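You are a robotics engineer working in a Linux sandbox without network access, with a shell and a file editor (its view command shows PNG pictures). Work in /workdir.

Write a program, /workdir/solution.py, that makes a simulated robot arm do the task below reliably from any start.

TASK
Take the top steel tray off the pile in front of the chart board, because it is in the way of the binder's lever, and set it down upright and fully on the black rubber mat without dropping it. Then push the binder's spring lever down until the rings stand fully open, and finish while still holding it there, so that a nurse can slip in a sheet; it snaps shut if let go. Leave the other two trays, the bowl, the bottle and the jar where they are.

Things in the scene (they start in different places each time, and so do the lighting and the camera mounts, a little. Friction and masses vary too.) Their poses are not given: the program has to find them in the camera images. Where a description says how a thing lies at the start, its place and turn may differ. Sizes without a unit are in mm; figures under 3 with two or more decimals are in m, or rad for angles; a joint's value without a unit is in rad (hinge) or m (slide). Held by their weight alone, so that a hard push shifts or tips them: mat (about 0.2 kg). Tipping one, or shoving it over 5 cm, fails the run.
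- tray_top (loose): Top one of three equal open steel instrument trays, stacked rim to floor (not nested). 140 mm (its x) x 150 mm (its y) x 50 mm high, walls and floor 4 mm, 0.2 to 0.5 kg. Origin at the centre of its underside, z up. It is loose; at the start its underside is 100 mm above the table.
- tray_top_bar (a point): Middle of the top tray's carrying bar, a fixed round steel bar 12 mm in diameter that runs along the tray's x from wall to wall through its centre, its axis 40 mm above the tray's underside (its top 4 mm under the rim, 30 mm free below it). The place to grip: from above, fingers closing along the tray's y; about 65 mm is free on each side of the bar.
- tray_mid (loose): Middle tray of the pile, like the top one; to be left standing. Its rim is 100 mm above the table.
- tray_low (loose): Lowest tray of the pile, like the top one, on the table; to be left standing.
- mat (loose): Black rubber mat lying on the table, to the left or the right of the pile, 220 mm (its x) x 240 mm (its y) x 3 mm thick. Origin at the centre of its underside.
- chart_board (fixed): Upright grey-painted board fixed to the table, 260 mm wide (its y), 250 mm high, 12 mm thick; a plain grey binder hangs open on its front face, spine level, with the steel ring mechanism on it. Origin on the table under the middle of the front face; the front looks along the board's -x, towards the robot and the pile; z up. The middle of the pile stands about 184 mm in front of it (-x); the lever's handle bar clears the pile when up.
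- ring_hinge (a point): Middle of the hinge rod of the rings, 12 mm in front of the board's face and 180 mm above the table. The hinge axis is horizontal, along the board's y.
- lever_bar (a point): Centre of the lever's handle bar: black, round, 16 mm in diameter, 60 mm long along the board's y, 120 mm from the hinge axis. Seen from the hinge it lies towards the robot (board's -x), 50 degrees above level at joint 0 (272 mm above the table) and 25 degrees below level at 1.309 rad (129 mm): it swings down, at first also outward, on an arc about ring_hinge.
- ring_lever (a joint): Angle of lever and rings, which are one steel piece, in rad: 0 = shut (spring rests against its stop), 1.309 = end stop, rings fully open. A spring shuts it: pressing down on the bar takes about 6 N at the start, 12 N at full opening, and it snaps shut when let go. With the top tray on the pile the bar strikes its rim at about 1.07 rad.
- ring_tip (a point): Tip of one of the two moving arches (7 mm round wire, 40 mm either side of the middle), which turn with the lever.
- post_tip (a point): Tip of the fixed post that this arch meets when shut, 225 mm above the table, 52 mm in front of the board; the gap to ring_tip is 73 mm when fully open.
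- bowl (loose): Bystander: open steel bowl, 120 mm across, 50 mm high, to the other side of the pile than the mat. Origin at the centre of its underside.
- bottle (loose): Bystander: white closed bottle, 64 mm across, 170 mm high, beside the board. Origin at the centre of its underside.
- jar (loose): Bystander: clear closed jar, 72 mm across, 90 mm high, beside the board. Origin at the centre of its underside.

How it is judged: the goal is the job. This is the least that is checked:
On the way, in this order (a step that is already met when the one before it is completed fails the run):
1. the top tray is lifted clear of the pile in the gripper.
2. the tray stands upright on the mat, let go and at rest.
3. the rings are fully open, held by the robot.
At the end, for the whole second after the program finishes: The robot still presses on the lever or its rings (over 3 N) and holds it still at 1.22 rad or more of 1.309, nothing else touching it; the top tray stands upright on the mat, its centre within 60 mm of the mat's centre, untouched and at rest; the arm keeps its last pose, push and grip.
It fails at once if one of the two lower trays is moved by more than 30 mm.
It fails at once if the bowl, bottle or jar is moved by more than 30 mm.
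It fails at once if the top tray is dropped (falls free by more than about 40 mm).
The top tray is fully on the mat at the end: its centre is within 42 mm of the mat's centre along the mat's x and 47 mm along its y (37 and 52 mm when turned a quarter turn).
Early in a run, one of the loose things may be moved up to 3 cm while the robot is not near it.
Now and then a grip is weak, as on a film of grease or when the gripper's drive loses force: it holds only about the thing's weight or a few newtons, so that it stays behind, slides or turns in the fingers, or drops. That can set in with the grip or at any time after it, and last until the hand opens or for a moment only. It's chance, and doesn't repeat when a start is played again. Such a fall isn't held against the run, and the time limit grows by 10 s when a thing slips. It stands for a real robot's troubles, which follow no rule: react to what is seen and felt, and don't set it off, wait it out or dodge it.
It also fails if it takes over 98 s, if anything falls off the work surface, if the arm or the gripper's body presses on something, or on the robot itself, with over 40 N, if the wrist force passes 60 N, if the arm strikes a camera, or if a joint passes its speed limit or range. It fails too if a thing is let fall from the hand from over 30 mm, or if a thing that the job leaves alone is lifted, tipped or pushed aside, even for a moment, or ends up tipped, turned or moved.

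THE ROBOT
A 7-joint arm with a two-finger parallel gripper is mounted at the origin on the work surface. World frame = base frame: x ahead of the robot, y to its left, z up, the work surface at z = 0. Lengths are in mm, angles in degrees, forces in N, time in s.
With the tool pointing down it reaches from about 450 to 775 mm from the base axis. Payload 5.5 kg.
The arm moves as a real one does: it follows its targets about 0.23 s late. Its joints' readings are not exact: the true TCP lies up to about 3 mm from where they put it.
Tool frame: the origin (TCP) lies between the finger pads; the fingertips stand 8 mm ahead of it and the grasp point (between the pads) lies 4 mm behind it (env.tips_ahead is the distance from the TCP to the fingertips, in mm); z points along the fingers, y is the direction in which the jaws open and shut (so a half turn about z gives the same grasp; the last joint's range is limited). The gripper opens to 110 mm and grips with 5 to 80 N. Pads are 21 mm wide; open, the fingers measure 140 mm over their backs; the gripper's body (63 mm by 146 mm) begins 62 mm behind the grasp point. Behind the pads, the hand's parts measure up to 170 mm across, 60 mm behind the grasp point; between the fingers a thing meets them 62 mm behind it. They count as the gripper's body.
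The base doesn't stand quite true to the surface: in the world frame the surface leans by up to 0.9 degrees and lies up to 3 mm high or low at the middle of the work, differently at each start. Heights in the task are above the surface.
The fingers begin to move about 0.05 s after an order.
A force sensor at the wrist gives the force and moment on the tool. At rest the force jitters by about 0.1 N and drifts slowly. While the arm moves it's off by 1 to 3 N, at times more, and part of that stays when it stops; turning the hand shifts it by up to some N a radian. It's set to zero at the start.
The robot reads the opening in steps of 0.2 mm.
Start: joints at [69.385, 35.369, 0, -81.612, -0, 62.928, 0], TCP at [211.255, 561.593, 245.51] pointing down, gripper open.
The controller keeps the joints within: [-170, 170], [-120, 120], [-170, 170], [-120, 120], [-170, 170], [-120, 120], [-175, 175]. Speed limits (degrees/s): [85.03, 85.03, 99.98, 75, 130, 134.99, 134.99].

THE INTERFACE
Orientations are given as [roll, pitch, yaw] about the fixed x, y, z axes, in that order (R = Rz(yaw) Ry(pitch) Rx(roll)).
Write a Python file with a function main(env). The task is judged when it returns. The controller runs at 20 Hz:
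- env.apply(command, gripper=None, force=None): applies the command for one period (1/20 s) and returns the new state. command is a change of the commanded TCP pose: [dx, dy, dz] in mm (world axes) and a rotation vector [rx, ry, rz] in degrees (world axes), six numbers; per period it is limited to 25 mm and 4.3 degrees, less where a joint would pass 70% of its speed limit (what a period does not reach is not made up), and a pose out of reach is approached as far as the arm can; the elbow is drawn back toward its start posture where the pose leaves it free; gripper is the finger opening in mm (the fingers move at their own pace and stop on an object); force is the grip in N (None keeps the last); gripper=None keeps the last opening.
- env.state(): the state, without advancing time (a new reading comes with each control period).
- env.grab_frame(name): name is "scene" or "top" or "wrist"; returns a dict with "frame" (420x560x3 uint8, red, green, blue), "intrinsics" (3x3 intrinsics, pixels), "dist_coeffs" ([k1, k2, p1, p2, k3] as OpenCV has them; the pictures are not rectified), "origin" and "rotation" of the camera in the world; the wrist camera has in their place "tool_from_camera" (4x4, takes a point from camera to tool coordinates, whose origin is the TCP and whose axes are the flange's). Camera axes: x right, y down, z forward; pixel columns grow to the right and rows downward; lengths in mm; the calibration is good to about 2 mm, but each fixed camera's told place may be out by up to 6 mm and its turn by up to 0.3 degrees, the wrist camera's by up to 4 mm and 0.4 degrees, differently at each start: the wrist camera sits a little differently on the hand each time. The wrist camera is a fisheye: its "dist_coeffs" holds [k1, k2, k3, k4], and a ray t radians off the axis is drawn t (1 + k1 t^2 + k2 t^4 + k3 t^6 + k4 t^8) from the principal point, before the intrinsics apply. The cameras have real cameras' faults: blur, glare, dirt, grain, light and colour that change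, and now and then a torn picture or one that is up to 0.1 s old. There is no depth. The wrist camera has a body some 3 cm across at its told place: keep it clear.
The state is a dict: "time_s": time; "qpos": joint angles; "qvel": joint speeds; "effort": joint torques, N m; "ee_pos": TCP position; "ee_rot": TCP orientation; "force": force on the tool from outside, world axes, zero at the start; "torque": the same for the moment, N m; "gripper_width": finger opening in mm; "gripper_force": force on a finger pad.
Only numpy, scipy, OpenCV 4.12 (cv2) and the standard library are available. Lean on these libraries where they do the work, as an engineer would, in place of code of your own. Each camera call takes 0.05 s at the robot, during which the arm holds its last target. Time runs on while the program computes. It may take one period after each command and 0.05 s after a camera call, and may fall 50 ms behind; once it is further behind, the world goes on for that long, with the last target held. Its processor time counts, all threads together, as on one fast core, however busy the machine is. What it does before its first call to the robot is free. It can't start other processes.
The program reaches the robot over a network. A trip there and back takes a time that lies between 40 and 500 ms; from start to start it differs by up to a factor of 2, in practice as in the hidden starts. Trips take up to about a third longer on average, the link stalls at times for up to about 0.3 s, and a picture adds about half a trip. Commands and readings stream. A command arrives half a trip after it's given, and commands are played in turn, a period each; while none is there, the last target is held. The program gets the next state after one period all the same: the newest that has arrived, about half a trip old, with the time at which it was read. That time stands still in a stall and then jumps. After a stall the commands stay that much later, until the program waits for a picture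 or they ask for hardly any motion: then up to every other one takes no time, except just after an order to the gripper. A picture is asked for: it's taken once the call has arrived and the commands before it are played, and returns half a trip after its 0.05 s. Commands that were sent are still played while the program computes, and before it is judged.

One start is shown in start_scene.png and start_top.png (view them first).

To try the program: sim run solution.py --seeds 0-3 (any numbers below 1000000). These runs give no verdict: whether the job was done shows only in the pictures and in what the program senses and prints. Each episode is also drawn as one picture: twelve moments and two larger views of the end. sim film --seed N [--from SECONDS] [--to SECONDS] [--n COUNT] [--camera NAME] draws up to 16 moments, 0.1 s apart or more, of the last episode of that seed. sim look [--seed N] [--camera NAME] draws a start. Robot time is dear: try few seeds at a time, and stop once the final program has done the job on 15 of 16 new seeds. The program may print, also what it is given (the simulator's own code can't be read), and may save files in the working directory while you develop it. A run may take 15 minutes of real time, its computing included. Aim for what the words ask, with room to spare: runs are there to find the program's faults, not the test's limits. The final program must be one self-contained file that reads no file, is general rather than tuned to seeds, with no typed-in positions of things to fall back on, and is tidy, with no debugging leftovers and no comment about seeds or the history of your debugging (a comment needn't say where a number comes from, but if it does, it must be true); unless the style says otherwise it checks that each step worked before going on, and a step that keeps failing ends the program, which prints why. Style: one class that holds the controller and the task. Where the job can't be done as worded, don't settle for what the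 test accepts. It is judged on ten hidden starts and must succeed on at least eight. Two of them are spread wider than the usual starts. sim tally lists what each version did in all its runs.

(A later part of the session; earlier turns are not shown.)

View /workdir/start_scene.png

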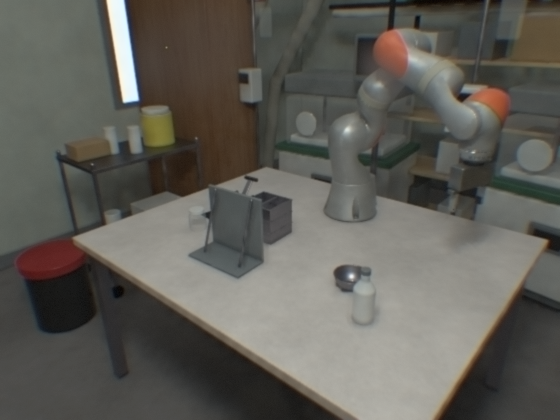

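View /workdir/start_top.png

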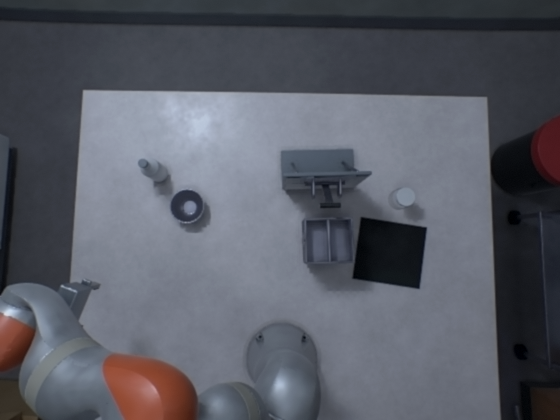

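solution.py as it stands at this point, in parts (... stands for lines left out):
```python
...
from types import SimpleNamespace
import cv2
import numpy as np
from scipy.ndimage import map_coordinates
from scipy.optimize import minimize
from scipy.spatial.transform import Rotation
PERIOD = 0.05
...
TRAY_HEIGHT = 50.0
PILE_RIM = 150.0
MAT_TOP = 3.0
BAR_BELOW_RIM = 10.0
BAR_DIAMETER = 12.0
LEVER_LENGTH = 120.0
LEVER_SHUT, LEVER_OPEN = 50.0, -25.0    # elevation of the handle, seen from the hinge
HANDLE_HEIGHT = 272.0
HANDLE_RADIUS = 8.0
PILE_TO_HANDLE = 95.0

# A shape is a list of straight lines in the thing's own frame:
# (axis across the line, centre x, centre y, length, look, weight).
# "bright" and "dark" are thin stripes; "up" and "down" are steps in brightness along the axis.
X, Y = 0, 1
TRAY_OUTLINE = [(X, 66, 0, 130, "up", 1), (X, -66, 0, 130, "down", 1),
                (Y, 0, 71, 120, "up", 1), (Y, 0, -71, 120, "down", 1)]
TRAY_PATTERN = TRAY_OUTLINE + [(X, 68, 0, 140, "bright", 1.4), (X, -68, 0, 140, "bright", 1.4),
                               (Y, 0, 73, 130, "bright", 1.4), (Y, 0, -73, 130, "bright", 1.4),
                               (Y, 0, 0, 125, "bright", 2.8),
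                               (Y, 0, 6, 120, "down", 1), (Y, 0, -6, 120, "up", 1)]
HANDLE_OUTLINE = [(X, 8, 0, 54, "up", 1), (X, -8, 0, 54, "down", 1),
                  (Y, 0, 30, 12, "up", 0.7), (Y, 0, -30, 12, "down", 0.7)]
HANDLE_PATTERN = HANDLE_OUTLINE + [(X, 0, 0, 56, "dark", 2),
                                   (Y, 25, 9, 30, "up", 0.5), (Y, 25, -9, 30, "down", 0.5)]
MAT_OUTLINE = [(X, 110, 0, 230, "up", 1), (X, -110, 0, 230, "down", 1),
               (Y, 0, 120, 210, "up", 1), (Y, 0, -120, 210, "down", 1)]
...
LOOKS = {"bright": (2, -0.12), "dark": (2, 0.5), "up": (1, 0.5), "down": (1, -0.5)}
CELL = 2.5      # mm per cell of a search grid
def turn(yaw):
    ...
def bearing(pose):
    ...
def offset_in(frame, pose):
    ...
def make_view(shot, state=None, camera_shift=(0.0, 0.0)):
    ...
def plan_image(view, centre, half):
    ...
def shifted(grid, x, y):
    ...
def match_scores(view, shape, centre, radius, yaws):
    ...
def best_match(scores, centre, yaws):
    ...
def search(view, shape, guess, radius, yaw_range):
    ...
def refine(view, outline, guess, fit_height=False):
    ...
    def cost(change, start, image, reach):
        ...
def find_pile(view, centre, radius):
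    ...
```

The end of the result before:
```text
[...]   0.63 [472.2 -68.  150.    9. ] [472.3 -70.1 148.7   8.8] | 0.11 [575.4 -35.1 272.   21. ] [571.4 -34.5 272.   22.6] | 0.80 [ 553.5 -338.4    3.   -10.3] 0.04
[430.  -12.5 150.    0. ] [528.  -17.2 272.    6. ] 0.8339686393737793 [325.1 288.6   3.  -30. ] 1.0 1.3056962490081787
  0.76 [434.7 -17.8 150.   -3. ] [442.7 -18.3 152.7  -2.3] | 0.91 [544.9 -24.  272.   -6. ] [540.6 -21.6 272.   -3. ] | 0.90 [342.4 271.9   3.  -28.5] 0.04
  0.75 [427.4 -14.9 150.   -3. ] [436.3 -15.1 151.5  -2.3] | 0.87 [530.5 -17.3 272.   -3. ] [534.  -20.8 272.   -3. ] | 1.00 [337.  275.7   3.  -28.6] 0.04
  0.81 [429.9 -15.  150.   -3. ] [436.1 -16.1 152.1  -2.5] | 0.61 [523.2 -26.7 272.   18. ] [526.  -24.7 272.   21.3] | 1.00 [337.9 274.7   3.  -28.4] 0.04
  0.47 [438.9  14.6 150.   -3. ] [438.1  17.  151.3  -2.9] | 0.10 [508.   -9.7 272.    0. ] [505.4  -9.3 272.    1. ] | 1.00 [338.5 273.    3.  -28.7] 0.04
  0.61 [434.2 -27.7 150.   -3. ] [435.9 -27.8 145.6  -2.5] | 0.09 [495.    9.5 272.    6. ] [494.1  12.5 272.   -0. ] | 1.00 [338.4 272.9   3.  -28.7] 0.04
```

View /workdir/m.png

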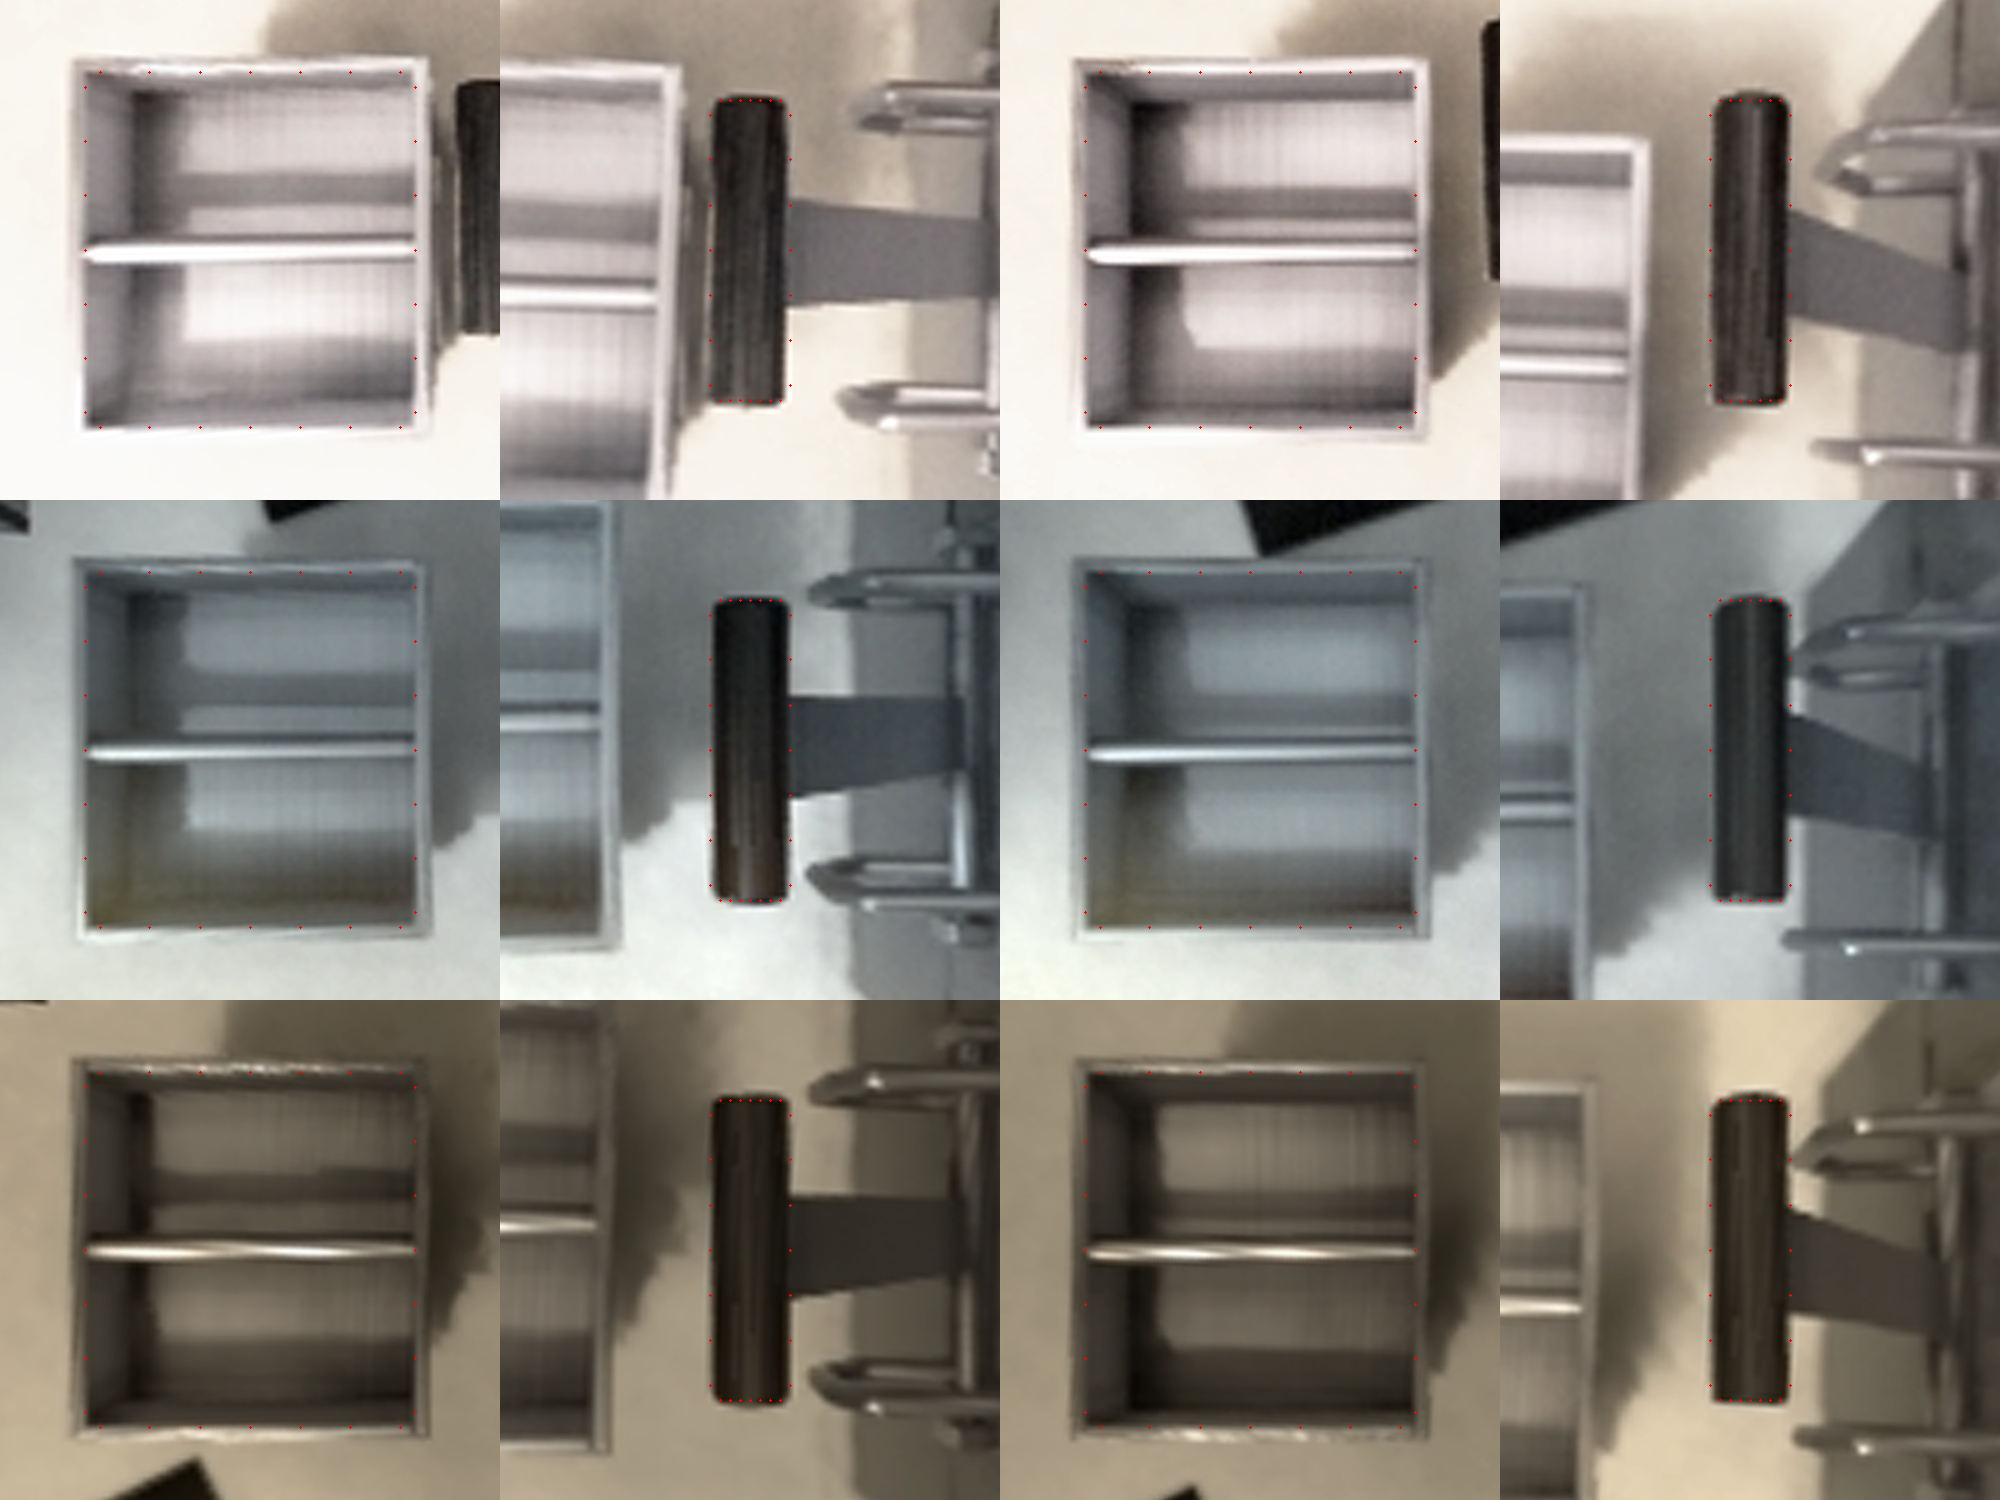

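```bash
cd /workdir; python3 - <<'E'
s=open('solution.py').read()
s=s.replace('''# A shape is a list''','''# How the hand works.
TRAVEL_Z = 320.0        # the fingertips pass over the lever
CARRY_Z = 230.0         # the carried tray passes over the bottle
REACH = 415.0, 750.0    # distances from the base axis that the hand keeps to
GRIP_DEPTH = 14.0       # fingertips below the axis of the tray's bar
GRIP_FORCE = 30.0
GRIP_OPENING = 50.0
FULL_OPENING = 110.0
BUMP_FORCE = 12.0
ON_MAT = 22.0           # allowed distance of the tray's centre from the mat's

# A shape is a list''')
s+='''

def locate(view, pattern, outline, guess, radius, yaw_range, fit_height=False):
    """Precise pose of a thing in a wrist picture, and the score of its pattern."""
    rough, score = search(view, pattern, guess, radius, yaw_range)
    closer, _ = search(view, outline, rough, 10, 3)
    return refine(view, outline, closer, fit_height), score


class TrayAndLever:
    """The arm's controller and the task it carries out."""

    def __init__(self, env):
        self.env = env
        self.state = env.state()
        self.camera_shift = np.zeros(2)
        self.pile = self.mat = self.handle = None
        self.adopt_measured_pose()

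    # ------------------------------------------------------------------ motion

    def adopt_measured_pose(self):
        """Take the pose that the arm reads as the commanded one."""
        position, angles = self.state["ee_pos"], self.state["ee_rot"]
        unwound = bearing(position) + 180 - self.state["qpos"][6]
        self.pose = np.array([*position, unwound + (angles[2] - unwound + 180) % 360 - 180])
        self.attitude = Rotation.from_euler("xyz", angles, degrees=True)

    def step(self, pose, **gripper):
        """Command a pose for one period."""
        attitude = Rotation.from_euler("xyz", [180, 0, pose[3]], degrees=True)
        spin = (attitude * self.attitude.inv()).as_rotvec(degrees=True)
        self.state = self.env.apply(np.r_[pose[:3] - self.pose[:3], spin], **gripper)
        self.pose, self.attitude = np.array(pose, float), attitude

    def hold(self, seconds):
        """Keep the commanded pose and return the mean force on the tool meanwhile."""
        forces = []
        for _ in range(round(seconds / PERIOD)):
            self.step(self.pose)
            forces.append(self.state["force"])
        return np.mean(forces, axis=0)

    def follow(self, waypoints, speed, stop=None, ease=True):
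        """Run along straight legs through waypoints; False if `stop` cut the run short."""
        path = np.vstack([self.pose, waypoints])
        legs = np.diff(path, axis=0)
        times = np.maximum(np.linalg.norm(legs[:, :3], axis=1) / speed, abs(legs[:, 3]) / 80)
        times = np.r_[0, np.cumsum(times + 1e-6)]
        ramp = np.hanning(13)[1:-1] if ease else np.ones(1)
        cruise = np.ones(int(np.ceil(times[-1] / PERIOD)))
        progress = np.cumsum(np.convolve(cruise, ramp))
        for time in progress / progress[-1] * times[-1]:
            if stop and stop():
                return False
            self.step(np.array([np.interp(time, times, column) for column in path.T]))
        return True

    def arrive(self, stop=None, tolerance=0.6):
        """Wait until the readings reach the commanded pose; False if they come to rest short."""
        for count in range(80):
            self.step(self.pose)
            turn_left = (self.state["ee_rot"][2] - self.pose[3] + 180) % 360 - 180
            if max(np.linalg.norm(self.state["ee_pos"] - self.pose[:3]), abs(turn_left)) < tolerance:
                return True
            if (stop and stop()) or (count > 25 and abs(self.state["qvel"]).max() < 1.5):
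                break
        return False

    def move(self, *waypoints, speed=250.0, stop=None):
        """Move through free space and come to rest; False if `stop` cut the move short."""
        goal = waypoints[-1]
        for _ in range(3):
            if self.follow(waypoints, speed, stop) and self.arrive(stop):
                return True
            if stop and stop():
                return False
            self.adopt_measured_pose()      # the arm dropped commands at one of its limits
            waypoints = [goal]
        if np.linalg.norm(self.pose[:3] - goal[:3]) > 5:
            raise RuntimeError(f"the arm cannot reach {np.round(goal)}")
        return True

    def at_height(self, z):
        """The commanded pose, raised or lowered to z."""
        return np.array([*self.pose[:2], z, self.pose[3]])

    def travel(self, goal):
        """Rise above everything and cross to a pose at that height."""
        self.move(self.at_height(TRAVEL_Z), self.within_reach([*goal[:2], TRAVEL_Z, goal[3]]),
                  speed=300.0)

    @staticmethod
    def within_reach(pose):
        """The pose, moved along its bearing into the arm's reach."""
        radius = np.hypot(*pose[:2])
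        return np.array([*np.multiply(pose[:2], np.clip(radius, *REACH) / radius), *pose[2:]])

    def hand_yaw(self, place, yaw, every=360.0, margin=8.0, exact=False):
        """The nearest of the equivalent yaws that the last joint can hold at a place."""
        options = yaw + every * np.arange(-8, 9)
        allowed = np.clip(options, bearing(place) + margin, bearing(place) + 360 - margin)
        cost = abs(allowed - self.pose[3]) + (200 if exact else 20) * abs(allowed - options)
        return allowed[cost.argmin()]

    def pushed_up(self, force):
        """A test for the upward force on the tool having risen by `force` from now."""
        baseline = self.hold(0.15)[2]
        return lambda: self.state["force"][2] - baseline > force

    def set_fingers(self, opening):
        """Order an opening and wait until the fingers stand still."""
        before = self.state["gripper_width"]
        self.step(self.pose, gripper=opening, force=GRIP_FORCE)
        readings = {}
        for _ in range(60):
            self.step(self.pose)
            readings[self.state["time_s"]] = self.state["gripper_width"]
            recent = list(readings.values())[-4:]
            under_way = abs(recent[-1] - before) > 3 or abs(recent[-1] - opening) < 3
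            if under_way and len(recent) == 4 and np.ptp(recent) < 0.5:
                break

    def tray_lost(self):
        """Whether the fingers are not closed on the tray's bar."""
        return abs(self.state["gripper_width"] - BAR_DIAMETER) > 5

    # ------------------------------------------------------------------ seeing

    def wrist_view(self):
        return make_view(self.env.grab_frame("wrist"), self.state, self.camera_shift)

    def measure(self, finder, least_score):
        """Mean pose from two wrist pictures that agree, and the last view; None if none do."""
        found = []
        for _ in range(4):
            view = self.wrist_view()
            pose, score = finder(view)
            if score < least_score:
                continue
            for other in found:
                if np.all(abs(pose - other) < [2, 2, 5, 2]):
                    return (pose + other) / 2, view
            found.append(pose)
        return None, view

    def survey(self):
        """Find pile, lever handle and mat in the overhead picture."""
        middle = np.array([np.mean(REACH) - 50, 0.0])
        for _ in range(4):
            view = make_view(self.env.grab_frame("top"))
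            self.pile, self.handle, pile_score = find_pile(view, middle, 380)
            self.mat, mat_score = search(view, MAT_OUTLINE, np.array([*middle, MAT_TOP, 0]), 600, 90)
            if pile_score > 0.55 and mat_score > 0.7:
                return
        raise RuntimeError("the overhead camera does not show the pile and the mat")

    def measure_handle(self):
        """Measure the handle twice, half a turn apart, which also calibrates the wrist camera."""
        sightings = []
        for along, yaw in ((-105, self.handle[3] + 180), (55, self.pile[3])):
            place = self.handle[:2] + turn(self.handle[3]) @ [along, 0]
            self.travel([*place, TRAVEL_Z, self.hand_yaw(self.pile, yaw)])
            handle, _ = self.measure(lambda view: locate(
                view, HANDLE_PATTERN, HANDLE_OUTLINE, self.handle, 35, 15), 0.5)
            if handle is None:
                raise RuntimeError("the wrist camera does not show the lever's handle")
            self.handle = handle
            sightings.append(handle)
        self.handle = np.mean(sightings, axis=0)
        self.camera_shift = turn(-self.pose[3]) @ (self.handle - sightings[1])[:2] * [1, -1]

    def look_from_above(self, place, yaw):
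        """Bring the wrist camera over a place."""
        self.travel([*(place[:2] + turn(yaw) @ [60, 0]), TRAVEL_Z, self.hand_yaw(place, yaw)])

    def measure_tray(self, guess):
        """Pose of the tray's rim near a guess, or None; also brings the mat's pose up to date."""
        self.look_from_above(guess, guess[3])
        tray, view = self.measure(lambda view: locate(
            view, TRAY_PATTERN, TRAY_OUTLINE, guess, 50, 18, fit_height=True), 0.5)
        mat, score = locate(view, MAT_OUTLINE, MAT_OUTLINE, self.mat, 60, 15)
        if score > 0.65:
            self.mat = mat
        return tray if tray is not None and abs(tray[2] - guess[2]) < 20 else None

    def find_fallen_tray(self, place):
        """Rough pose of the tray, on the pile or on the table, after it was lost over a place."""
        self.look_from_above(place, self.pose[3])
        view = self.wrist_view()
        on_pile = search(view, TRAY_PATTERN, self.pile, 80, 45)
        on_table = search(view, TRAY_PATTERN, np.array([*place[:2], TRAY_HEIGHT, 0]), 200, 90)
        tray, _ = max(on_pile, on_table, key=lambda match: match[1])
        tray[3] = bearing(tray) + (tray[3] - bearing(tray) + 90) % 180 - 90
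        return tray

    # ------------------------------------------------------------------ the tray

    def grip_tray(self, tray):
        """Close on the tray's bar, the wrist camera away from the lever; False if that fails."""
        z = tray[2] - BAR_BELOW_RIM - GRIP_DEPTH + self.env.tips_ahead
        grip = np.array([*tray[:2], z, self.hand_yaw(tray, tray[3], margin=0.5, exact=True)])
        self.step(self.pose, gripper=GRIP_OPENING)
        self.move([*grip[:2], TRAVEL_Z, grip[3]], grip + [0, 0, 35, 0])
        if not self.move(grip, speed=60.0, stop=self.pushed_up(BUMP_FORCE)):
            return False
        self.set_fingers(0)
        return not self.tray_lost()

    def carry_tray(self):
        """Lift the tray and bring it over the mat, square to its edges; False if it is lost."""
        if not self.move(self.at_height(CARRY_Z), speed=150.0, stop=self.tray_lost):
            return False
        goal = self.within_reach([*self.mat[:2], CARRY_Z, 0])
        goal[3] = self.hand_yaw(goal, self.mat[3] + (self.pose[3] - self.pose[3]), every=90.0,
                                margin=10.0, exact=True)
        # Keep the distance from the board until the lever is passed.
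        forward, sideways = turn(-self.handle[3]) @ (goal - self.pose)[:2]
        share = min(150 / max(abs(sideways), 1), 0.7)
        via = self.within_reach(
            self.pose + [*turn(self.handle[3]) @ [min(forward, 0), sideways] * share, 0, 0])
        via[3] = self.hand_yaw(via, self.pose[3])
        return self.move(via, goal, speed=220.0, stop=self.tray_lost)

    def set_tray_down(self, surface):
        """Lower the tray until the mat, at about height `surface`, bears it."""
        z = surface + TRAY_HEIGHT - BAR_BELOW_RIM - GRIP_DEPTH + self.env.tips_ahead
        bumped = self.pushed_up(BUMP_FORCE)
        if self.follow([self.at_height(z + 35)], 200.0, self.tray_lost):
            self.move(self.at_height(z + 12), speed=40.0, stop=lambda: self.tray_lost() or bumped())
        landed = self.pushed_up(4.0)
        self.follow([self.at_height(z - 18)], 6.0,
                    lambda: self.tray_lost() or bumped() or landed(), ease=False)
        self.step(self.at_height(self.state["ee_pos"][2]))

    def move_tray(self):
        """Bring the top tray onto the mat, picking it up again if it slips."""
        guess = self.pile
        for _ in range(5):
            tray = self.measure_tray(guess)
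            if tray is None:
                guess = self.find_fallen_tray(guess)
                continue
            on_pile = tray[2] > PILE_RIM - TRAY_HEIGHT
            if not on_pile and np.all(abs(offset_in(self.mat, tray)) < ON_MAT):
                return
            surface = MAT_TOP + tray[2] - (PILE_RIM if on_pile else TRAY_HEIGHT)
            if self.grip_tray(tray) and self.carry_tray():
                self.set_tray_down(surface)
            lost, place = self.tray_lost(), self.state["ee_pos"]
            self.set_fingers(GRIP_OPENING)
            self.follow([self.at_height(max(self.pose[2], CARRY_Z))], 250.0)
            self.step(self.pose, gripper=FULL_OPENING)
            if lost:
                print("The tray is not in the fingers; looking for it.")
                guess = self.find_fallen_tray(place)
            else:
                guess = np.array([*place[:2], MAT_TOP + TRAY_HEIGHT, self.pose[3]])
        raise RuntimeError("the tray could not be found upright and brought onto the mat")

    # ------------------------------------------------------------------ the lever

    def lever_arc(self, start, first, last):
        """Hand poses that follow the handle between two elevations; `start` is that when shut."""
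        elevations = np.radians(np.r_[LEVER_SHUT, np.linspace(first, last, 30)])
        out, up = LEVER_LENGTH * np.cos(elevations), LEVER_LENGTH * np.sin(elevations)
        outward = turn(self.handle[3]) @ [-1, 0]
        poses = np.column_stack([np.outer(out, outward), up, np.zeros_like(up)])
        return start + poses[1:] - poses[0]

    def press_lever(self):
        """Push the handle along its arc with the closed fingertips; False if that fails."""
        top = HANDLE_HEIGHT + HANDLE_RADIUS + self.env.tips_ahead
        self.step(self.pose, gripper=0)
        self.travel([*self.handle[:3], self.hand_yaw(self.handle, self.handle[3])])
        self.move(self.at_height(top + 12), speed=100.0)
        unloaded = self.hold(0.2)[2]
        if self.follow([self.at_height(top - 16)], 6.0, self.pushed_up(2.5), ease=False):
            return False
        start = self.at_height(self.state["ee_pos"][2])

        def load():
            return self.state["force"][2] - unloaded

        near_stop = LEVER_OPEN + 4
        self.follow(self.lever_arc(start, LEVER_SHUT - 3, near_stop), 45.0, lambda: load() > 25)
        self.hold(1.0)
        if load() < 5:
            return False
        stopped = not self.follow(self.lever_arc(start, near_stop, LEVER_OPEN - 5), 3.0,
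                                  self.pushed_up(5.0), ease=False)
        self.hold(1.0)
        print(stopped, load(), start[2] - self.state["ee_pos"][2])
        return stopped

    def run(self):
        self.survey()
        self.measure_handle()
        self.move_tray()
        self.press_lever()


def main(env):
    try:
        TrayAndLever(env).run()
    except RuntimeError as error:
        print(f"Stopped: {error}.")
'''
s=s.replace("self.mat[3] + (self.pose[3] - self.pose[3])","self.mat[3]")
open('solution.py','w').write(s)
E
cat > tail.py <<'E'

# ---- development logging
import pickle as _p
np.set_printoptions(suppress=True,precision=1,linewidth=200)
_main=main
def main(env):
    L=[];F=[];me=[]
    C=TrayAndLever
    def wrap(n):
        f=getattr(C,n)
        def g(s,*a,**k):
            r=f(s,*a,**k); x=r[0] if isinstance(r,tuple) else r
            print('%.1f'%s.state['time_s'],n,x,*( [s.pile,s.handle,s.mat,s.camera_shift] if n in('survey','measure_handle') else [s.mat] if n=='measure_tray' else ['w%.1f'%s.state['gripper_width'],s.state['force']] if n!='measure' else []))
            return r
        setattr(C,n,g)
    for n in 'survey measure_handle measure_tray find_fallen_tray grip_tray carry_tray set_tray_down press_lever adopt_measured_pose'.split(): wrap(n)
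    st=C.step
    def step(s,p,**k):
        me[:]=[s]; st(s,p,**k); L.append((s.pose.copy(),s.state))
    C.step=step
    class E:
        tips_ahead=env.tips_ahead
        def apply(s,*a,**k): return env.apply(*a,**k)
        def state(s): return env.state()
        def grab_frame(s,n):
            f=env.grab_frame(n); F.append((f,L[-1][1] if L else None)); return f
    try: _main(E())
    finally:
        tag=abs(int(F[0][0]['origin'][0]*1000)); print('tag',tag)
        _p.dump((L,F),open(f'/workdir/d/r_{tag}.pkl','wb'))
E
cat solution.py tail.py > dev.py; sim run dev.py --seeds 0
```

```text
seed 0: stopped at 31.22 s: the force at the wrist passed 60 N (31.22 s, 1.61 s of it while the program computed)
  peaks (forces smoothed over 0.04 s; joint_speed as a share of its limit): {'wrist_N': 60.41, 'joint_speed': 0.56}
  printed:
    0.0 adopt_measured_pose None w110.4 [0. 0. 0.]
    0.0 survey None [517.  -24.8 150.  -12. ] [605.4 -61.5 272.  -15. ] [408.2 381.6   3.   -9. ] [0. 0.]
    10.7 measure_handle None [517.  -24.8 150.  -12. ] [600.  -60.3 272.  -14.3] [408.2 381.6   3.   -9. ] [-1.3  1.5]
    13.6 measure_tray [515.1 -25.5 152.1 -12.5] [412.6 371.1   3.   -9.5]
    19.8 grip_tray True w11.2 [-1.4 -1.2 -0. ]
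    25.1 carry_tray True w11.2 [-1.6 -1.2 -4.2]
    31.0 set_tray_down None w11.2 [-6.8 -6.1 22.5]
    tag 395132
seed 0 drawn, picture: /workdir/pics/film_6_0.png
1 run
```

```bash
cd /workdir; cat > lg.py <<'E'
import pickle,sys,numpy as np
np.set_printoptions(suppress=True,precision=1,linewidth=200)
L,F=pickle.load(open(f'd/r_{sys.argv[1]}.pkl','rb')); k=int(sys.argv[4]) if len(sys.argv)>4 else 1
for p,s in L[::k]:
    if float(sys.argv[2])<=s['time_s']<=float(sys.argv[3]): print('%.2f'%s['time_s'],p,s['ee_pos'],s['force'],'w%.1f g%.1f'%(s['gripper_width'],s['gripper_force']),'q7 %.0f'%s['qpos'][6],(s['torque']*1000).round())
E
python3 lg.py 395132 27 32; python3 lg.py 395132 14 27 4
```

```text
27.16 [412.6 371.1  60.7 350.5] [412.5 371.1  83.5] [-1.8 -1.8 -5.2] w11.2 g30.0 q7 -126 [-26.  45.   9.]
27.21 [412.6 371.1  58.8 350.5] [412.5 371.1  80.5] [-2.  -1.3 -4.9] w11.2 g30.0 q7 -126 [-23.  43.  13.]
27.25 [412.6 371.1  57.  350.5] [412.5 371.   78.7] [-1.5 -1.5 -5.2] w11.2 g30.0 q7 -126 [-23.  41.  11.]
27.32 [412.6 371.1  55.3 350.5] [412.5 371.   76.7] [-1.2 -0.9 -4.8] w11.2 g30.0 q7 -126 [-32.  44.   4.]
27.37 [412.6 371.1  53.9 350.5] [412.5 371.   75.7] [-1.6 -1.1 -4.5] w11.2 g30.0 q7 -126 [-30.  38.   9.]
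27.41 [412.6 371.1  52.8 350.5] [412.5 371.   75. ] [-1.5 -1.3 -4.1] w11.2 g30.0 q7 -126 [-25.  40.   8.]
27.47 [412.6 371.1  52.  350.5] [412.5 371.   74.2] [-1.6 -0.9 -3.7] w11.2 g30.0 q7 -126 [-24.  44.  15.]
27.50 [412.6 371.1  51.5 350.5] [412.5 371.   73.7] [-1.4 -0.8 -3.5] w11.2 g30.0 q7 -126 [-31.  46.   6.]
27.57 [412.6 371.1  51.3 350.5] [412.5 371.   72.6] [-1.6 -1.  -3.7] w11.2 g30.0 q7 -126 [-27.  47.  12.]
27.62 [412.6 371.1  51.2 350.5] [412.5 371.   71.6] [-1.5 -0.9 -3.5] w11.2 g30.0 q7 -126 [-25.  51.  10.]
27.67 [412.6 371.1  51.1 350.5] [412.5 371.   70.4] [-1.9 -1.  -4. ] w11.2 g30.0 q7 -126 [-23.  50.   8.]
27.72 [412.6 371.1  51.1 350.5] [412.5 371.   68.9] [-1.7 -0.9 -4.1] w11.2 g30.0 q7 -126 [-23.  46.  14.]
27.77 [412.6 371.1  51.1 350.5] [412.5 371.   67.4] [-1.6 -0.9 -3.7] w11.2 g30.0 q7 -126 [-27.  46.  10.]
27.82 [412.6 371.1  51.1 350.5] [412.5 371.   65.7] [-1.5 -1.  -3.8] w11.2 g30.0 q7 -126 [-31.  51.   4.]
27.87 [412.6 371.1  51.1 350.5] [412.5 371.   64. ] [-1.8 -1.5 -3.9] w11.2 g30.0 q7 -126 [-20.  44.   9.]
27.91 [412.6 371.1  51.1 350.5] [412.5 371.   62.5] [-1.1 -1.6 -4.1] w11.2 g30.0 q7 -126 [-19.  40.  10.]
27.96 [412.6 371.1  51.1 350.5] [412.5 371.   60.7] [-1.5 -1.3 -4.3] w11.2 g30.0 q7 -126 [-29.  45.  10.]
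27.98 [412.6 371.1  51.1 350.5] [412.5 371.   59.8] [-1.6 -1.3 -4.2] w11.2 g30.0 q7 -126 [-27.  51.   4.]
28.06 [412.6 371.1  51.1 350.5] [412.5 371.   57.4] [-1.4 -1.3 -3.9] w11.2 g30.0 q7 -126 [-22.  43.  12.]
28.10 [412.6 371.1  51.1 350.5] [412.5 371.   56.2] [-1.3 -1.2 -4.1] w11.2 g30.0 q7 -126 [-16.  38.  13.]
28.17 [412.6 371.1  51.1 350.5] [412.5 371.   54.5] [-1.2 -0.8 -4.4] w11.2 g30.0 q7 -126 [-22.  44.  10.]
28.19 [412.6 371.1  51.1 350.5] [412.5 371.   53.9] [-1.7 -1.2 -4.3] w11.2 g30.0 q7 -126 [-25.  42.  10.]
28.27 [412.6 371.1  51.1 350.5] [412.5 371.   52.7] [-1.9 -1.  -4.6] w11.2 g30.0 q7 -126 [-23.  42.  10.]
28.32 [412.6 371.1  51.1 350.5] [412.4 371.   52.2] [-1.7 -1.  -4.2] w11.2 g30.0 q7 -127 [-21.  39.   9.]
28.35 [412.6 371.1  51.1 350.5] [412.4 371.   51.9] [-1.6 -1.1 -4.2] w11.2 g30.0 q7 -127 [-27.  42.  12.]
28.42 [412.6 371.1  51.1 350.5] [412.4 371.   51.5] [-1.8 -1.1 -3.9] w11.2 g30.0 q7 -127 [-22.  43.   6.]
28.42 [412.6 371.1  51.1 350.5] [412.4 371.   51.5] [-1.8 -1.1 -3.9] w11.2 g30.0 q7 -127 [-22.  43.   6.]
28.42 [412.6 371.1  51.1 350.5] [412.4 371.   51.5] [-1.8 -1.1 -3.9] w11.2 g30.0 q7 -127 [-22.  43.   6.]
28.42 [412.6 371.1  51.1 350.5] [412.4 371.   51.5] [-1.8 -1.1 -3.9] w11.2 g30.0 q7 -127 [-22.  43.   6.]
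28.42 [412.6 371.1  50.8 350.5] [412.4 371.   51.5] [-1.8 -1.1 -3.9] w11.2 g30.0 q7 -127 [-22.  43.   6.]
28.42 [412.6 371.1  50.5 350.5] [412.4 371.   51.5] [-1.8 -1.1 -3.9] w11.2 g30.0 q7 -127 [-22.  43.   6.]
28.71 [412.6 371.1  50.2 350.5] [412.5 371.   51.1] [-1.4 -1.1 -4.2] w11.2 g30.0 q7 -127 [-27.  38.   7.]
28.77 [412.6 371.1  49.9 350.5] [412.5 371.   51. ] [-1.5 -1.2 -4. ] w11.2 g30.0 q7 -127 [-24.  38.   9.]
28.82 [412.6 371.1  49.6 350.5] [412.5 371.   51. ] [-1.4 -1.2 -4.1] w11.2 g30.0 q7 -127 [-24.  41.   8.]
28.87 [412.6 371.1  49.4 350.5] [412.5 371.   51. ] [-1.4 -1.  -4. ] w11.2 g30.0 q7 -127 [-26.  39.   2.]
28.91 [412.6 371.1  49.1 350.5] [412.5 371.   51. ] [-1.5 -1.1 -4. ] w11.2 g30.0 q7 -127 [-23.  36.   7.]
28.97 [412.6 371.1  48.8 350.5] [412.5 371.   51. ] [-1.3 -1.1 -4. ] w11.2 g30.0 q7 -127 [-27.  43.   6.]
28.99 [412.6 371.1  48.5 350.5] [412.5 371.   51. ] [-1.4 -1.1 -4. ] w11.2 g30.0 q7 -127 [-29.  38.   8.]
29.03 [412.6 371.1  48.2 350.5] [412.5 371.   51. ] [-1.4 -1.2 -4. ] w11.2 g30.0 q7 -127 [-21.  40.   2.]
29.11 [412.6 371.1  47.9 350.5] [412.5 371.   51. ] [-1.5 -1.1 -4. ] w11.2 g30.0 q7 -127 [-22.  46.  14.]
29.15 [412.6 371.1  47.6 350.5] [412.5 371.   51. ] [-1.4 -1.1 -4. ] w11.2 g30.0 q7 -127 [-26.  42.   6.]
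29.20 [412.6 371.1  47.3 350.5] [412.5 371.   51. ] [-1.4 -1.1 -4. ] w11.2 g30.0 q7 -127 [-28.  37.  14.]
29.25 [412.6 371.1  47.  350.5] [412.5 371.   51. ] [-1.6 -1.  -3.9] w11.2 g30.0 q7 -127 [-23.  43.   5.]
29.31 [412.6 371.1  46.7 350.5] [412.5 371.   50.9] [-1.6 -1.1 -3.8] w11.2 g30.0 q7 -127 [-24.  39.   6.]
29.37 [412.6 371.1  46.4 350.5] [412.5 371.   50.8] [-1.5 -1.2 -3.9] w11.2 g30.0 q7 -127 [-23.  38.   5.]
29.42 [412.6 371.1  46.1 350.5] [412.5 371.   50.6] [-1.4 -1.2 -3.8] w11.2 g30.0 q7 -127 [-24.  39.   4.]
29.46 [412.6 371.1  45.8 350.5] [412.5 371.   50.4] [-1.6 -1.  -4. ] w11.2 g30.0 q7 -127 [-27.  40.  12.]
29.51 [412.6 371.1  45.5 350.5] [412.5 371.   50.2] [-1.6 -0.9 -4.1] w11.2 g30.0 q7 -127 [-26.  44.   3.]
29.53 [412.6 371.1  45.2 350.5] [412.5 371.   50. ] [-1.6 -0.8 -4.3] w11.2 g30.0 q7 -127 [-24.  37.  14.]
29.61 [412.6 371.1  44.9 350.5] [412.5 371.   49.6] [-1.6 -0.8 -4.3] w11.2 g30.0 q7 -127 [-24.  40.   9.]
29.64 [412.6 371.1  44.6 350.5] [412.5 371.   49.5] [-1.5 -1.  -4.4] w11.2 g30.0 q7 -127 [-21.  37.   8.]
29.71 [412.6 371.1  44.3 350.5] [412.5 371.   49. ] [-1.4 -1.1 -4.2] w11.2 g30.0 q7 -127 [-23.  39.   9.]
29.74 [412.6 371.1  44.  350.5] [412.5 371.   48.9] [-1.3 -0.9 -4.1] w11.2 g30.0 q7 -127 [-29.  36.   6.]
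29.81 [412.6 371.1  43.7 350.5] [412.5 371.   48.5] [-1.5 -0.8 -4. ] w11.2 g30.0 q7 -127 [-30.  45.  15.]
29.83 [412.6 371.1  43.4 350.5] [412.5 371.   48.3] [-1.5 -0.9 -4.1] w11.2 g30.0 q7 -127 [-27.  37.  10.]
29.92 [412.6 371.1  43.1 350.5] [412.5 371.   47.9] [-1.5 -0.8 -4.1] w11.2 g30.0 q7 -127 [-20.  49.  13.]
29.97 [412.6 371.1  42.8 350.5] [412.5 371.   47.6] [-1.4 -0.8 -4.1] w11.2 g30.0 q7 -127 [-21.  41.   9.]
30.02 [412.6 371.1  42.5 350.5] [412.5 371.   47.3] [-1.5 -1.  -4.2] w11.2 g30.0 q7 -127 [-23.  50.  12.]
30.07 [412.6 371.1  42.2 350.5] [412.5 371.   47. ] [-1.5 -1.2 -4. ] w11.2 g30.0 q7 -127 [-24.  44.  11.]
30.12 [412.6 371.1  41.9 350.5] [412.5 371.   46.7] [-1.6 -1.2 -3.8] w11.2 g30.0 q7 -127 [-18.  46.   7.]
30.14 [412.6 371.1  41.6 350.5] [412.5 371.   46.5] [-1.6 -1.1 -3.8] w11.2 g30.0 q7 -127 [-25.  39.   7.]
30.15 [412.6 371.1  41.3 350.5] [412.5 371.   46.5] [-1.7 -1.2 -3.9] w11.2 g30.0 q7 -127 [-22.  38.   6.]
30.15 [412.6 371.1  41.  350.5] [412.5 371.   46.5] [-1.7 -1.2 -3.9] w11.2 g30.0 q7 -127 [-22.  38.   6.]
30.15 [412.6 371.1  40.7 350.5] [412.5 371.   46.5] [-1.7 -1.2 -3.9] w11.2 g30.0 q7 -127 [-22.  38.   6.]
30.36 [412.6 371.1  40.4 350.5] [412.5 371.   45.2] [-1.5 -1.2 -4.2] w11.2 g30.0 q7 -127 [-27.  37.  11.]
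30.42 [412.6 371.1  40.1 350.5] [412.5 371.   44.9] [-1.3 -1.2 -4.1] w11.2 g30.0 q7 -128 [-29.  43.  13.]
30.46 [412.6 371.1  39.8 350.5] [412.5 371.   44.6] [-1.4 -1.2 -4. ] w11.2 g30.0 q7 -128 [-33.  36.   4.]
30.52 [412.6 371.1  39.5 350.5] [412.5 371.   44.3] [-1.4 -1.2 -3.9] w11.2 g30.0 q7 -128 [-30.  35.   8.]
30.57 [412.6 371.1  39.3 350.5] [412.5 371.   44. ] [-1.5 -1.4 -3.9] w11.2 g30.0 q7 -128 [-32.  42.   2.]
30.61 [412.6 371.1  39.  350.5] [412.4 371.   43.7] [-1.5 -1.2 -4. ] w11.2 g30.0 q7 -128 [-26.  34.   4.]
30.65 [412.6 371.1  38.7 350.5] [412.4 371.   43.5] [-1.5 -1.1 -4. ] w11.2 g30.0 q7 -128 [-35.  33.   7.]
30.72 [412.6 371.1  38.4 350.5] [412.5 371.   43.1] [-1.8 -1.  -4. ] w11.2 g30.0 q7 -128 [-22.  38.   6.]
30.76 [412.6 371.1  38.1 350.5] [412.5 371.   42.9] [-1.6 -1.  -3.8] w11.2 g30.0 q7 -128 [-24.  45.   9.]
30.80 [412.6 371.1  37.8 350.5] [412.4 371.   42.6] [-1.6 -1.  -4. ] w11.2 g30.0 q7 -128 [-23.  36.   7.]
30.87 [412.6 371.1  37.5 350.5] [412.5 371.   42.2] [-1.3 -1.1 -3.3] w11.2 g30.0 q7 -128 [-32.  12.  14.]
30.92 [412.6 371.1  37.2 350.5] [412.5 371.   42. ] [-4.4 -4.  12. ] w11.2 g30.0 q7 -128 [-570.  610.    7.]
30.97 [412.6 371.1  42.  350.5] [412.5 371.   41.9] [-6.8 -6.1 22.5] w11.2 g30.0 q7 -128 [-977. 1052.    2.]
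31.00 [412.6 371.1  42.  350.5] [412.5 371.   41.9] [-8.5 -7.6 29.6] w11.2 g30.0 q7 -128 [-1254.  1356.    -0.]
14.92 [575.7 -37.3 320.  348. ] [575.7 -37.3 320. ] [-1.6 -1.2  0. ] w110.4 g0.0 q7 -165 [-34.  41.   7.]
15.10 [570.1 -36.2 320.  347.9] [575.7 -37.3 320. ] [-1.5 -1.1  0.1] w110.4 g0.0 q7 -165 [-37.  44.   7.]
15.31 [538.4 -30.  320.  347.7] [575.7 -37.3 320. ] [-1.6 -1.2  0. ] w107.5 g0.0 q7 -165 [-38.  50.   5.]
15.50 [515.1 -25.5 295.  347.5] [575.3 -37.2 320. ] [-1.4 -1.4  0.2] w53.8 g0.0 q7 -165 [-43.  36.  11.]
15.72 [515.1 -25.5 245.5 347.5] [567.2 -35.6 320. ] [ 0.3 -1.4  0.7] w50.0 g0.0 q7 -165 [-50. -47.   6.]
15.92 [515.1 -25.5 198.4 347.5] [539.4 -30.  319.5] [-2.  -0.5  1.7] w50.0 g0.0 q7 -165 [ -4. 128.   9.]
16.10 [515.1 -25.5 173.6 347.5] [522.  -26.7 296.9] [-1.8 -1.1  1.1] w50.0 g0.0 q7 -164 [-22. 101.   4.]
16.28 [515.1 -25.5 171.1 347.5] [517.4 -26.  257.2] [-1.4 -1.9  0. ] w50.0 g0.0 q7 -164 [-25.  59.   7.]
16.51 [515.1 -25.5 171.1 347.5] [516.  -25.8 207.2] [-1.3 -0.6 -0.5] w50.0 g0.0 q7 -163 [-31.  32.   3.]
16.72 [515.1 -25.5 171.1 347.5] [515.4 -25.6 180.5] [-1.6 -0.4 -1. ] w50.0 g0.0 q7 -162 [-39.  35.   7.]
16.92 [515.1 -25.5 171.1 347.5] [515.1 -25.6 173. ] [-1.5 -1.3 -0.3] w50.0 g0.0 q7 -163 [-39.  38.   2.]
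17.12 [515.1 -25.5 171.1 347.5] [515.  -25.5 171.4] [-1.5 -1.1  0.3] w50.0 g0.0 q7 -163 [-32.  43.   1.]
17.32 [515.1 -25.5 170.9 347.5] [515.1 -25.5 171.2] [-1.5 -1.3  0.1] w50.0 g0.0 q7 -163 [-36.  46.   9.]
17.52 [515.1 -25.5 166.9 347.5] [515.1 -25.5 171.1] [-1.6 -1.2  0.2] w50.0 g0.0 q7 -163 [-39.  44.  11.]
17.72 [515.1 -25.5 156.5 347.5] [515.1 -25.5 171.1] [-1.7 -1.1  0.1] w50.0 g0.0 q7 -163 [-36.  43.   6.]
17.90 [515.1 -25.5 145.1 347.5] [515.1 -25.5 170.7] [-1.5 -1.   0.3] w50.0 g0.0 q7 -163 [-37.  43.  14.]
18.12 [515.1 -25.5 137.5 347.5] [515.1 -25.5 166.6] [-1.5 -1.   0.3] w50.0 g0.0 q7 -164 [-36.  44.   8.]
18.31 [515.1 -25.5 136.1 347.5] [515.1 -25.5 158. ] [-1.4 -1.4  0.4] w50.0 g0.0 q7 -164 [-43.  39.  11.]
18.52 [515.1 -25.5 136.1 347.5] [515.1 -25.5 147. ] [-1.9 -1.2 -0.1] w50.0 g0.0 q7 -163 [-38.  41.   8.]
18.72 [515.1 -25.5 136.1 347.5] [515.  -25.5 139.5] [-1.5 -1.  -0.2] w50.0 g0.0 q7 -164 [-36.  50.   8.]
18.90 [515.1 -25.5 136.1 347.5] [515.1 -25.5 136.9] [-1.5 -1.2 -0.1] w50.0 g0.0 q7 -164 [-43.  42.   9.]
19.11 [515.1 -25.5 136.1 347.5] [515.1 -25.5 136.3] [-1.5 -1.4  0.1] w50.0 g0.0 q7 -164 [-42.  38.   8.]
19.29 [515.1 -25.5 136.1 347.5] [515.1 -25.5 136.2] [-1.5 -1.3 -0. ] w50.0 g0.0 q7 -164 [-41.  36.   9.]
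19.52 [515.1 -25.5 136.1 347.5] [515.1 -25.6 136.1] [-1.5 -1.2  0.1] w27.1 g0.0 q7 -164 [-39.  39.   7.]
19.72 [515.1 -25.5 136.1 347.5] [515.1 -25.5 136.1] [-1.4 -1.2  0.1] w11.2 g30.0 q7 -164 [-46.  31.  -4.]
19.90 [515.1 -25.5 137.6 347.5] [515.1 -25.5 136.1] [-1.4 -1.2 -0. ] w11.2 g30.0 q7 -164 [-52.  26.  -8.]
20.08 [515.1 -25.5 152.  347.5] [515.1 -25.5 136.1] [-1.4 -1.2 -0.1] w11.2 g30.0 q7 -164 [-47.  23.  -5.]
20.32 [515.1 -25.5 179.5 347.5] [515.1 -25.5 136.1] [-1.  -1.2 -2.2] w11.2 g30.0 q7 -164 [-43. -34.  -8.]
20.49 [515.1 -25.5 207.9 347.5] [514.9 -25.5 137.8] [-1.8 -1.1 -5. ] w11.2 g30.0 q7 -165 [-26.  32.   3.]
20.71 [515.1 -25.5 226.7 347.5] [515.  -25.5 151.1] [-1.3 -1.2 -5.9] w11.2 g30.0 q7 -165 [-25.  38.  10.]
20.92 [515.1 -25.5 230.  347.5] [515.2 -25.6 176.1] [-2.1 -1.7 -5.3] w11.2 g30.0 q7 -165 [-28.  31.   8.]
21.09 [515.1 -25.5 230.  347.5] [515.3 -25.6 199.7] [-0.8 -1.2 -3.9] w11.2 g30.0 q7 -166 [-28.  32.  12.]
21.30 [515.1 -25.5 230.  347.5] [515.2 -25.6 220.4] [-1.8 -0.3 -3.5] w11.2 g30.0 q7 -166 [-25.  45.  14.]
21.52 [515.1 -25.5 230.  347.5] [515.  -25.5 228.1] [-1.7 -1.  -4. ] w11.2 g30.0 q7 -166 [-24.  33.  10.]
21.68 [515.1 -25.5 230.  347.5] [515.  -25.6 229.4] [-1.5 -0.8 -4.4] w11.2 g30.0 q7 -166 [-22.  32.   7.]
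21.89 [514.5 -23.4 230.  347.5] [515.  -25.5 229.8] [-1.5 -1.  -4.4] w11.2 g30.0 q7 -166 [-26.  38.   7.]
22.12 [509.1  -2.5 230.  347.5] [515.  -25.5 229.8] [-1.4 -1.  -4.3] w11.2 g30.0 q7 -166 [-25.  28.   6.]
22.32 [498.9  37.1 230.  347.5] [515.  -25.5 229.8] [-1.4 -0.9 -4.2] w11.2 g30.0 q7 -166 [-35.  23.   3.]
22.52 [488.1  78.9 230.  347.5] [514.  -21.9 229.8] [-1.3 -1.7 -3.9] w11.2 g30.0 q7 -166 [-127.   11.    9.]
22.71 [477.3 120.6 230.  347.5] [509.5  -3.7 229.8] [-0.9 -2.3 -3.8] w11.2 g30.0 q7 -164 [-135.    7.   10.]
22.90 [466.5 162.4 230.  347.7] [501.4  29.5 229.9] [-1.6 -0.7 -3.9] w11.2 g30.0 q7 -160 [-54.  23.   8.]
23.11 [455.7 204.1 230.  348.3] [490.7  71.4 229.9] [-2.4 -0.6 -3.9] w11.2 g30.0 q7 -155 [-36.  34.   8.]
23.31 [444.9 245.9 230.  348.8] [480.1 112.9 229.9] [-2.4 -1.  -4.2] w11.2 g30.0 q7 -150 [-28.  34.  12.]
23.51 [434.1 287.6 230.  349.4] [469.3 154.5 229.9] [-1.9  0.4 -4.6] w11.2 g30.0 q7 -145 [-21.  34.   4.]
23.70 [423.4 329.2 230.  349.9] [459.  194.4 229.9] [-3.2 -1.  -4. ] w11.2 g30.0 q7 -141 [-21.  42.   6.]
23.90 [414.9 361.9 230.  350.4] [448.3 236.1 229.9] [-1.  -0.9 -4.3] w11.2 g30.0 q7 -136 [-29.  40.   3.]
24.06 [412.6 371.  230.  350.5] [439.8 269.2 229.9] [-2.1 -0.6 -5.1] w11.2 g30.0 q7 -133 [-31.  39.   6.]
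24.32 [412.6 371.1 230.  350.5] [426.  322.3 229.9] [-2.1 -0.9 -3.3] w11.2 g30.0 q7 -128 [20. 59.  3.]
24.52 [412.6 371.1 230.  350.5] [417.9 351.5 229.9] [-2.4 -0.4 -3.7] w11.2 g30.0 q7 -125 [111.  85.  10.]
24.70 [412.6 371.1 230.  350.5] [414.8 362.5 229.8] [-2.1 -0.7 -4.2] w11.2 g30.0 q7 -124 [ 4. 54. 11.]
24.92 [412.6 371.1 230.  350.5] [413.  369.2 229.8] [-1.6 -0.9 -4.2] w11.2 g30.0 q7 -124 [-0. 55. 14.]
25.10 [412.6 371.1 230.  350.5] [412.6 370.6 229.8] [-1.6 -1.2 -4.2] w11.2 g30.0 q7 -124 [-23.  45.   6.]
25.30 [412.6 371.1 229.9 350.5] [412.5 370.9 229.8] [-1.5 -1.3 -4.2] w11.2 g30.0 q7 -125 [-31.  54.   7.]
25.51 [412.6 371.1 221.4 350.5] [412.5 371.  229.8] [-1.5 -1.3 -4.1] w11.2 g30.0 q7 -125 [-31.  41.   4.]
25.68 [412.6 371.1 190.9 350.5] [412.5 371.  229.8] [-1.6 -1.2 -4.3] w11.2 g30.0 q7 -125 [-24.  46.   8.]
25.91 [412.6 371.1 152.1 350.5] [412.5 371.  229.8] [-1.6 -1.2 -4.1] w11.2 g30.0 q7 -125 [-29.  47.  14.]
26.11 [412.6 371.1 113.2 350.5] [412.6 371.  228.8] [-1.3 -1.5 -3.1] w11.2 g30.0 q7 -126 [-24.  45.  12.]
26.29 [412.6 371.1  82.7 350.5] [412.6 371.1 219. ] [-1.8 -0.9 -2.8] w11.2 g30.0 q7 -126 [-31.  48.   7.]
26.52 [412.6 371.1  74.2 350.5] [412.8 371.3 187.4] [-1.6 -0.3 -3.7] w11.2 g30.0 q7 -126 [-22.  41.  11.]
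26.68 [412.6 371.1  73.7 350.5] [412.9 371.4 157. ] [-2.  -0.4 -3.6] w11.2 g30.0 q7 -126 [-23.  47.   8.]
26.90 [412.6 371.1  69.9 350.5] [412.9 371.4 116.4] [-2.1 -0.8 -5.3] w11.2 g30.0 q7 -126 [-25.  46.   8.]
26.92 [412.6 371.1  62.6 350.5] [412.9 371.4 113.4] [-1.6 -0.4 -5.2] w11.2 g30.0 q7 -126 [-32.  46.  10.]
```

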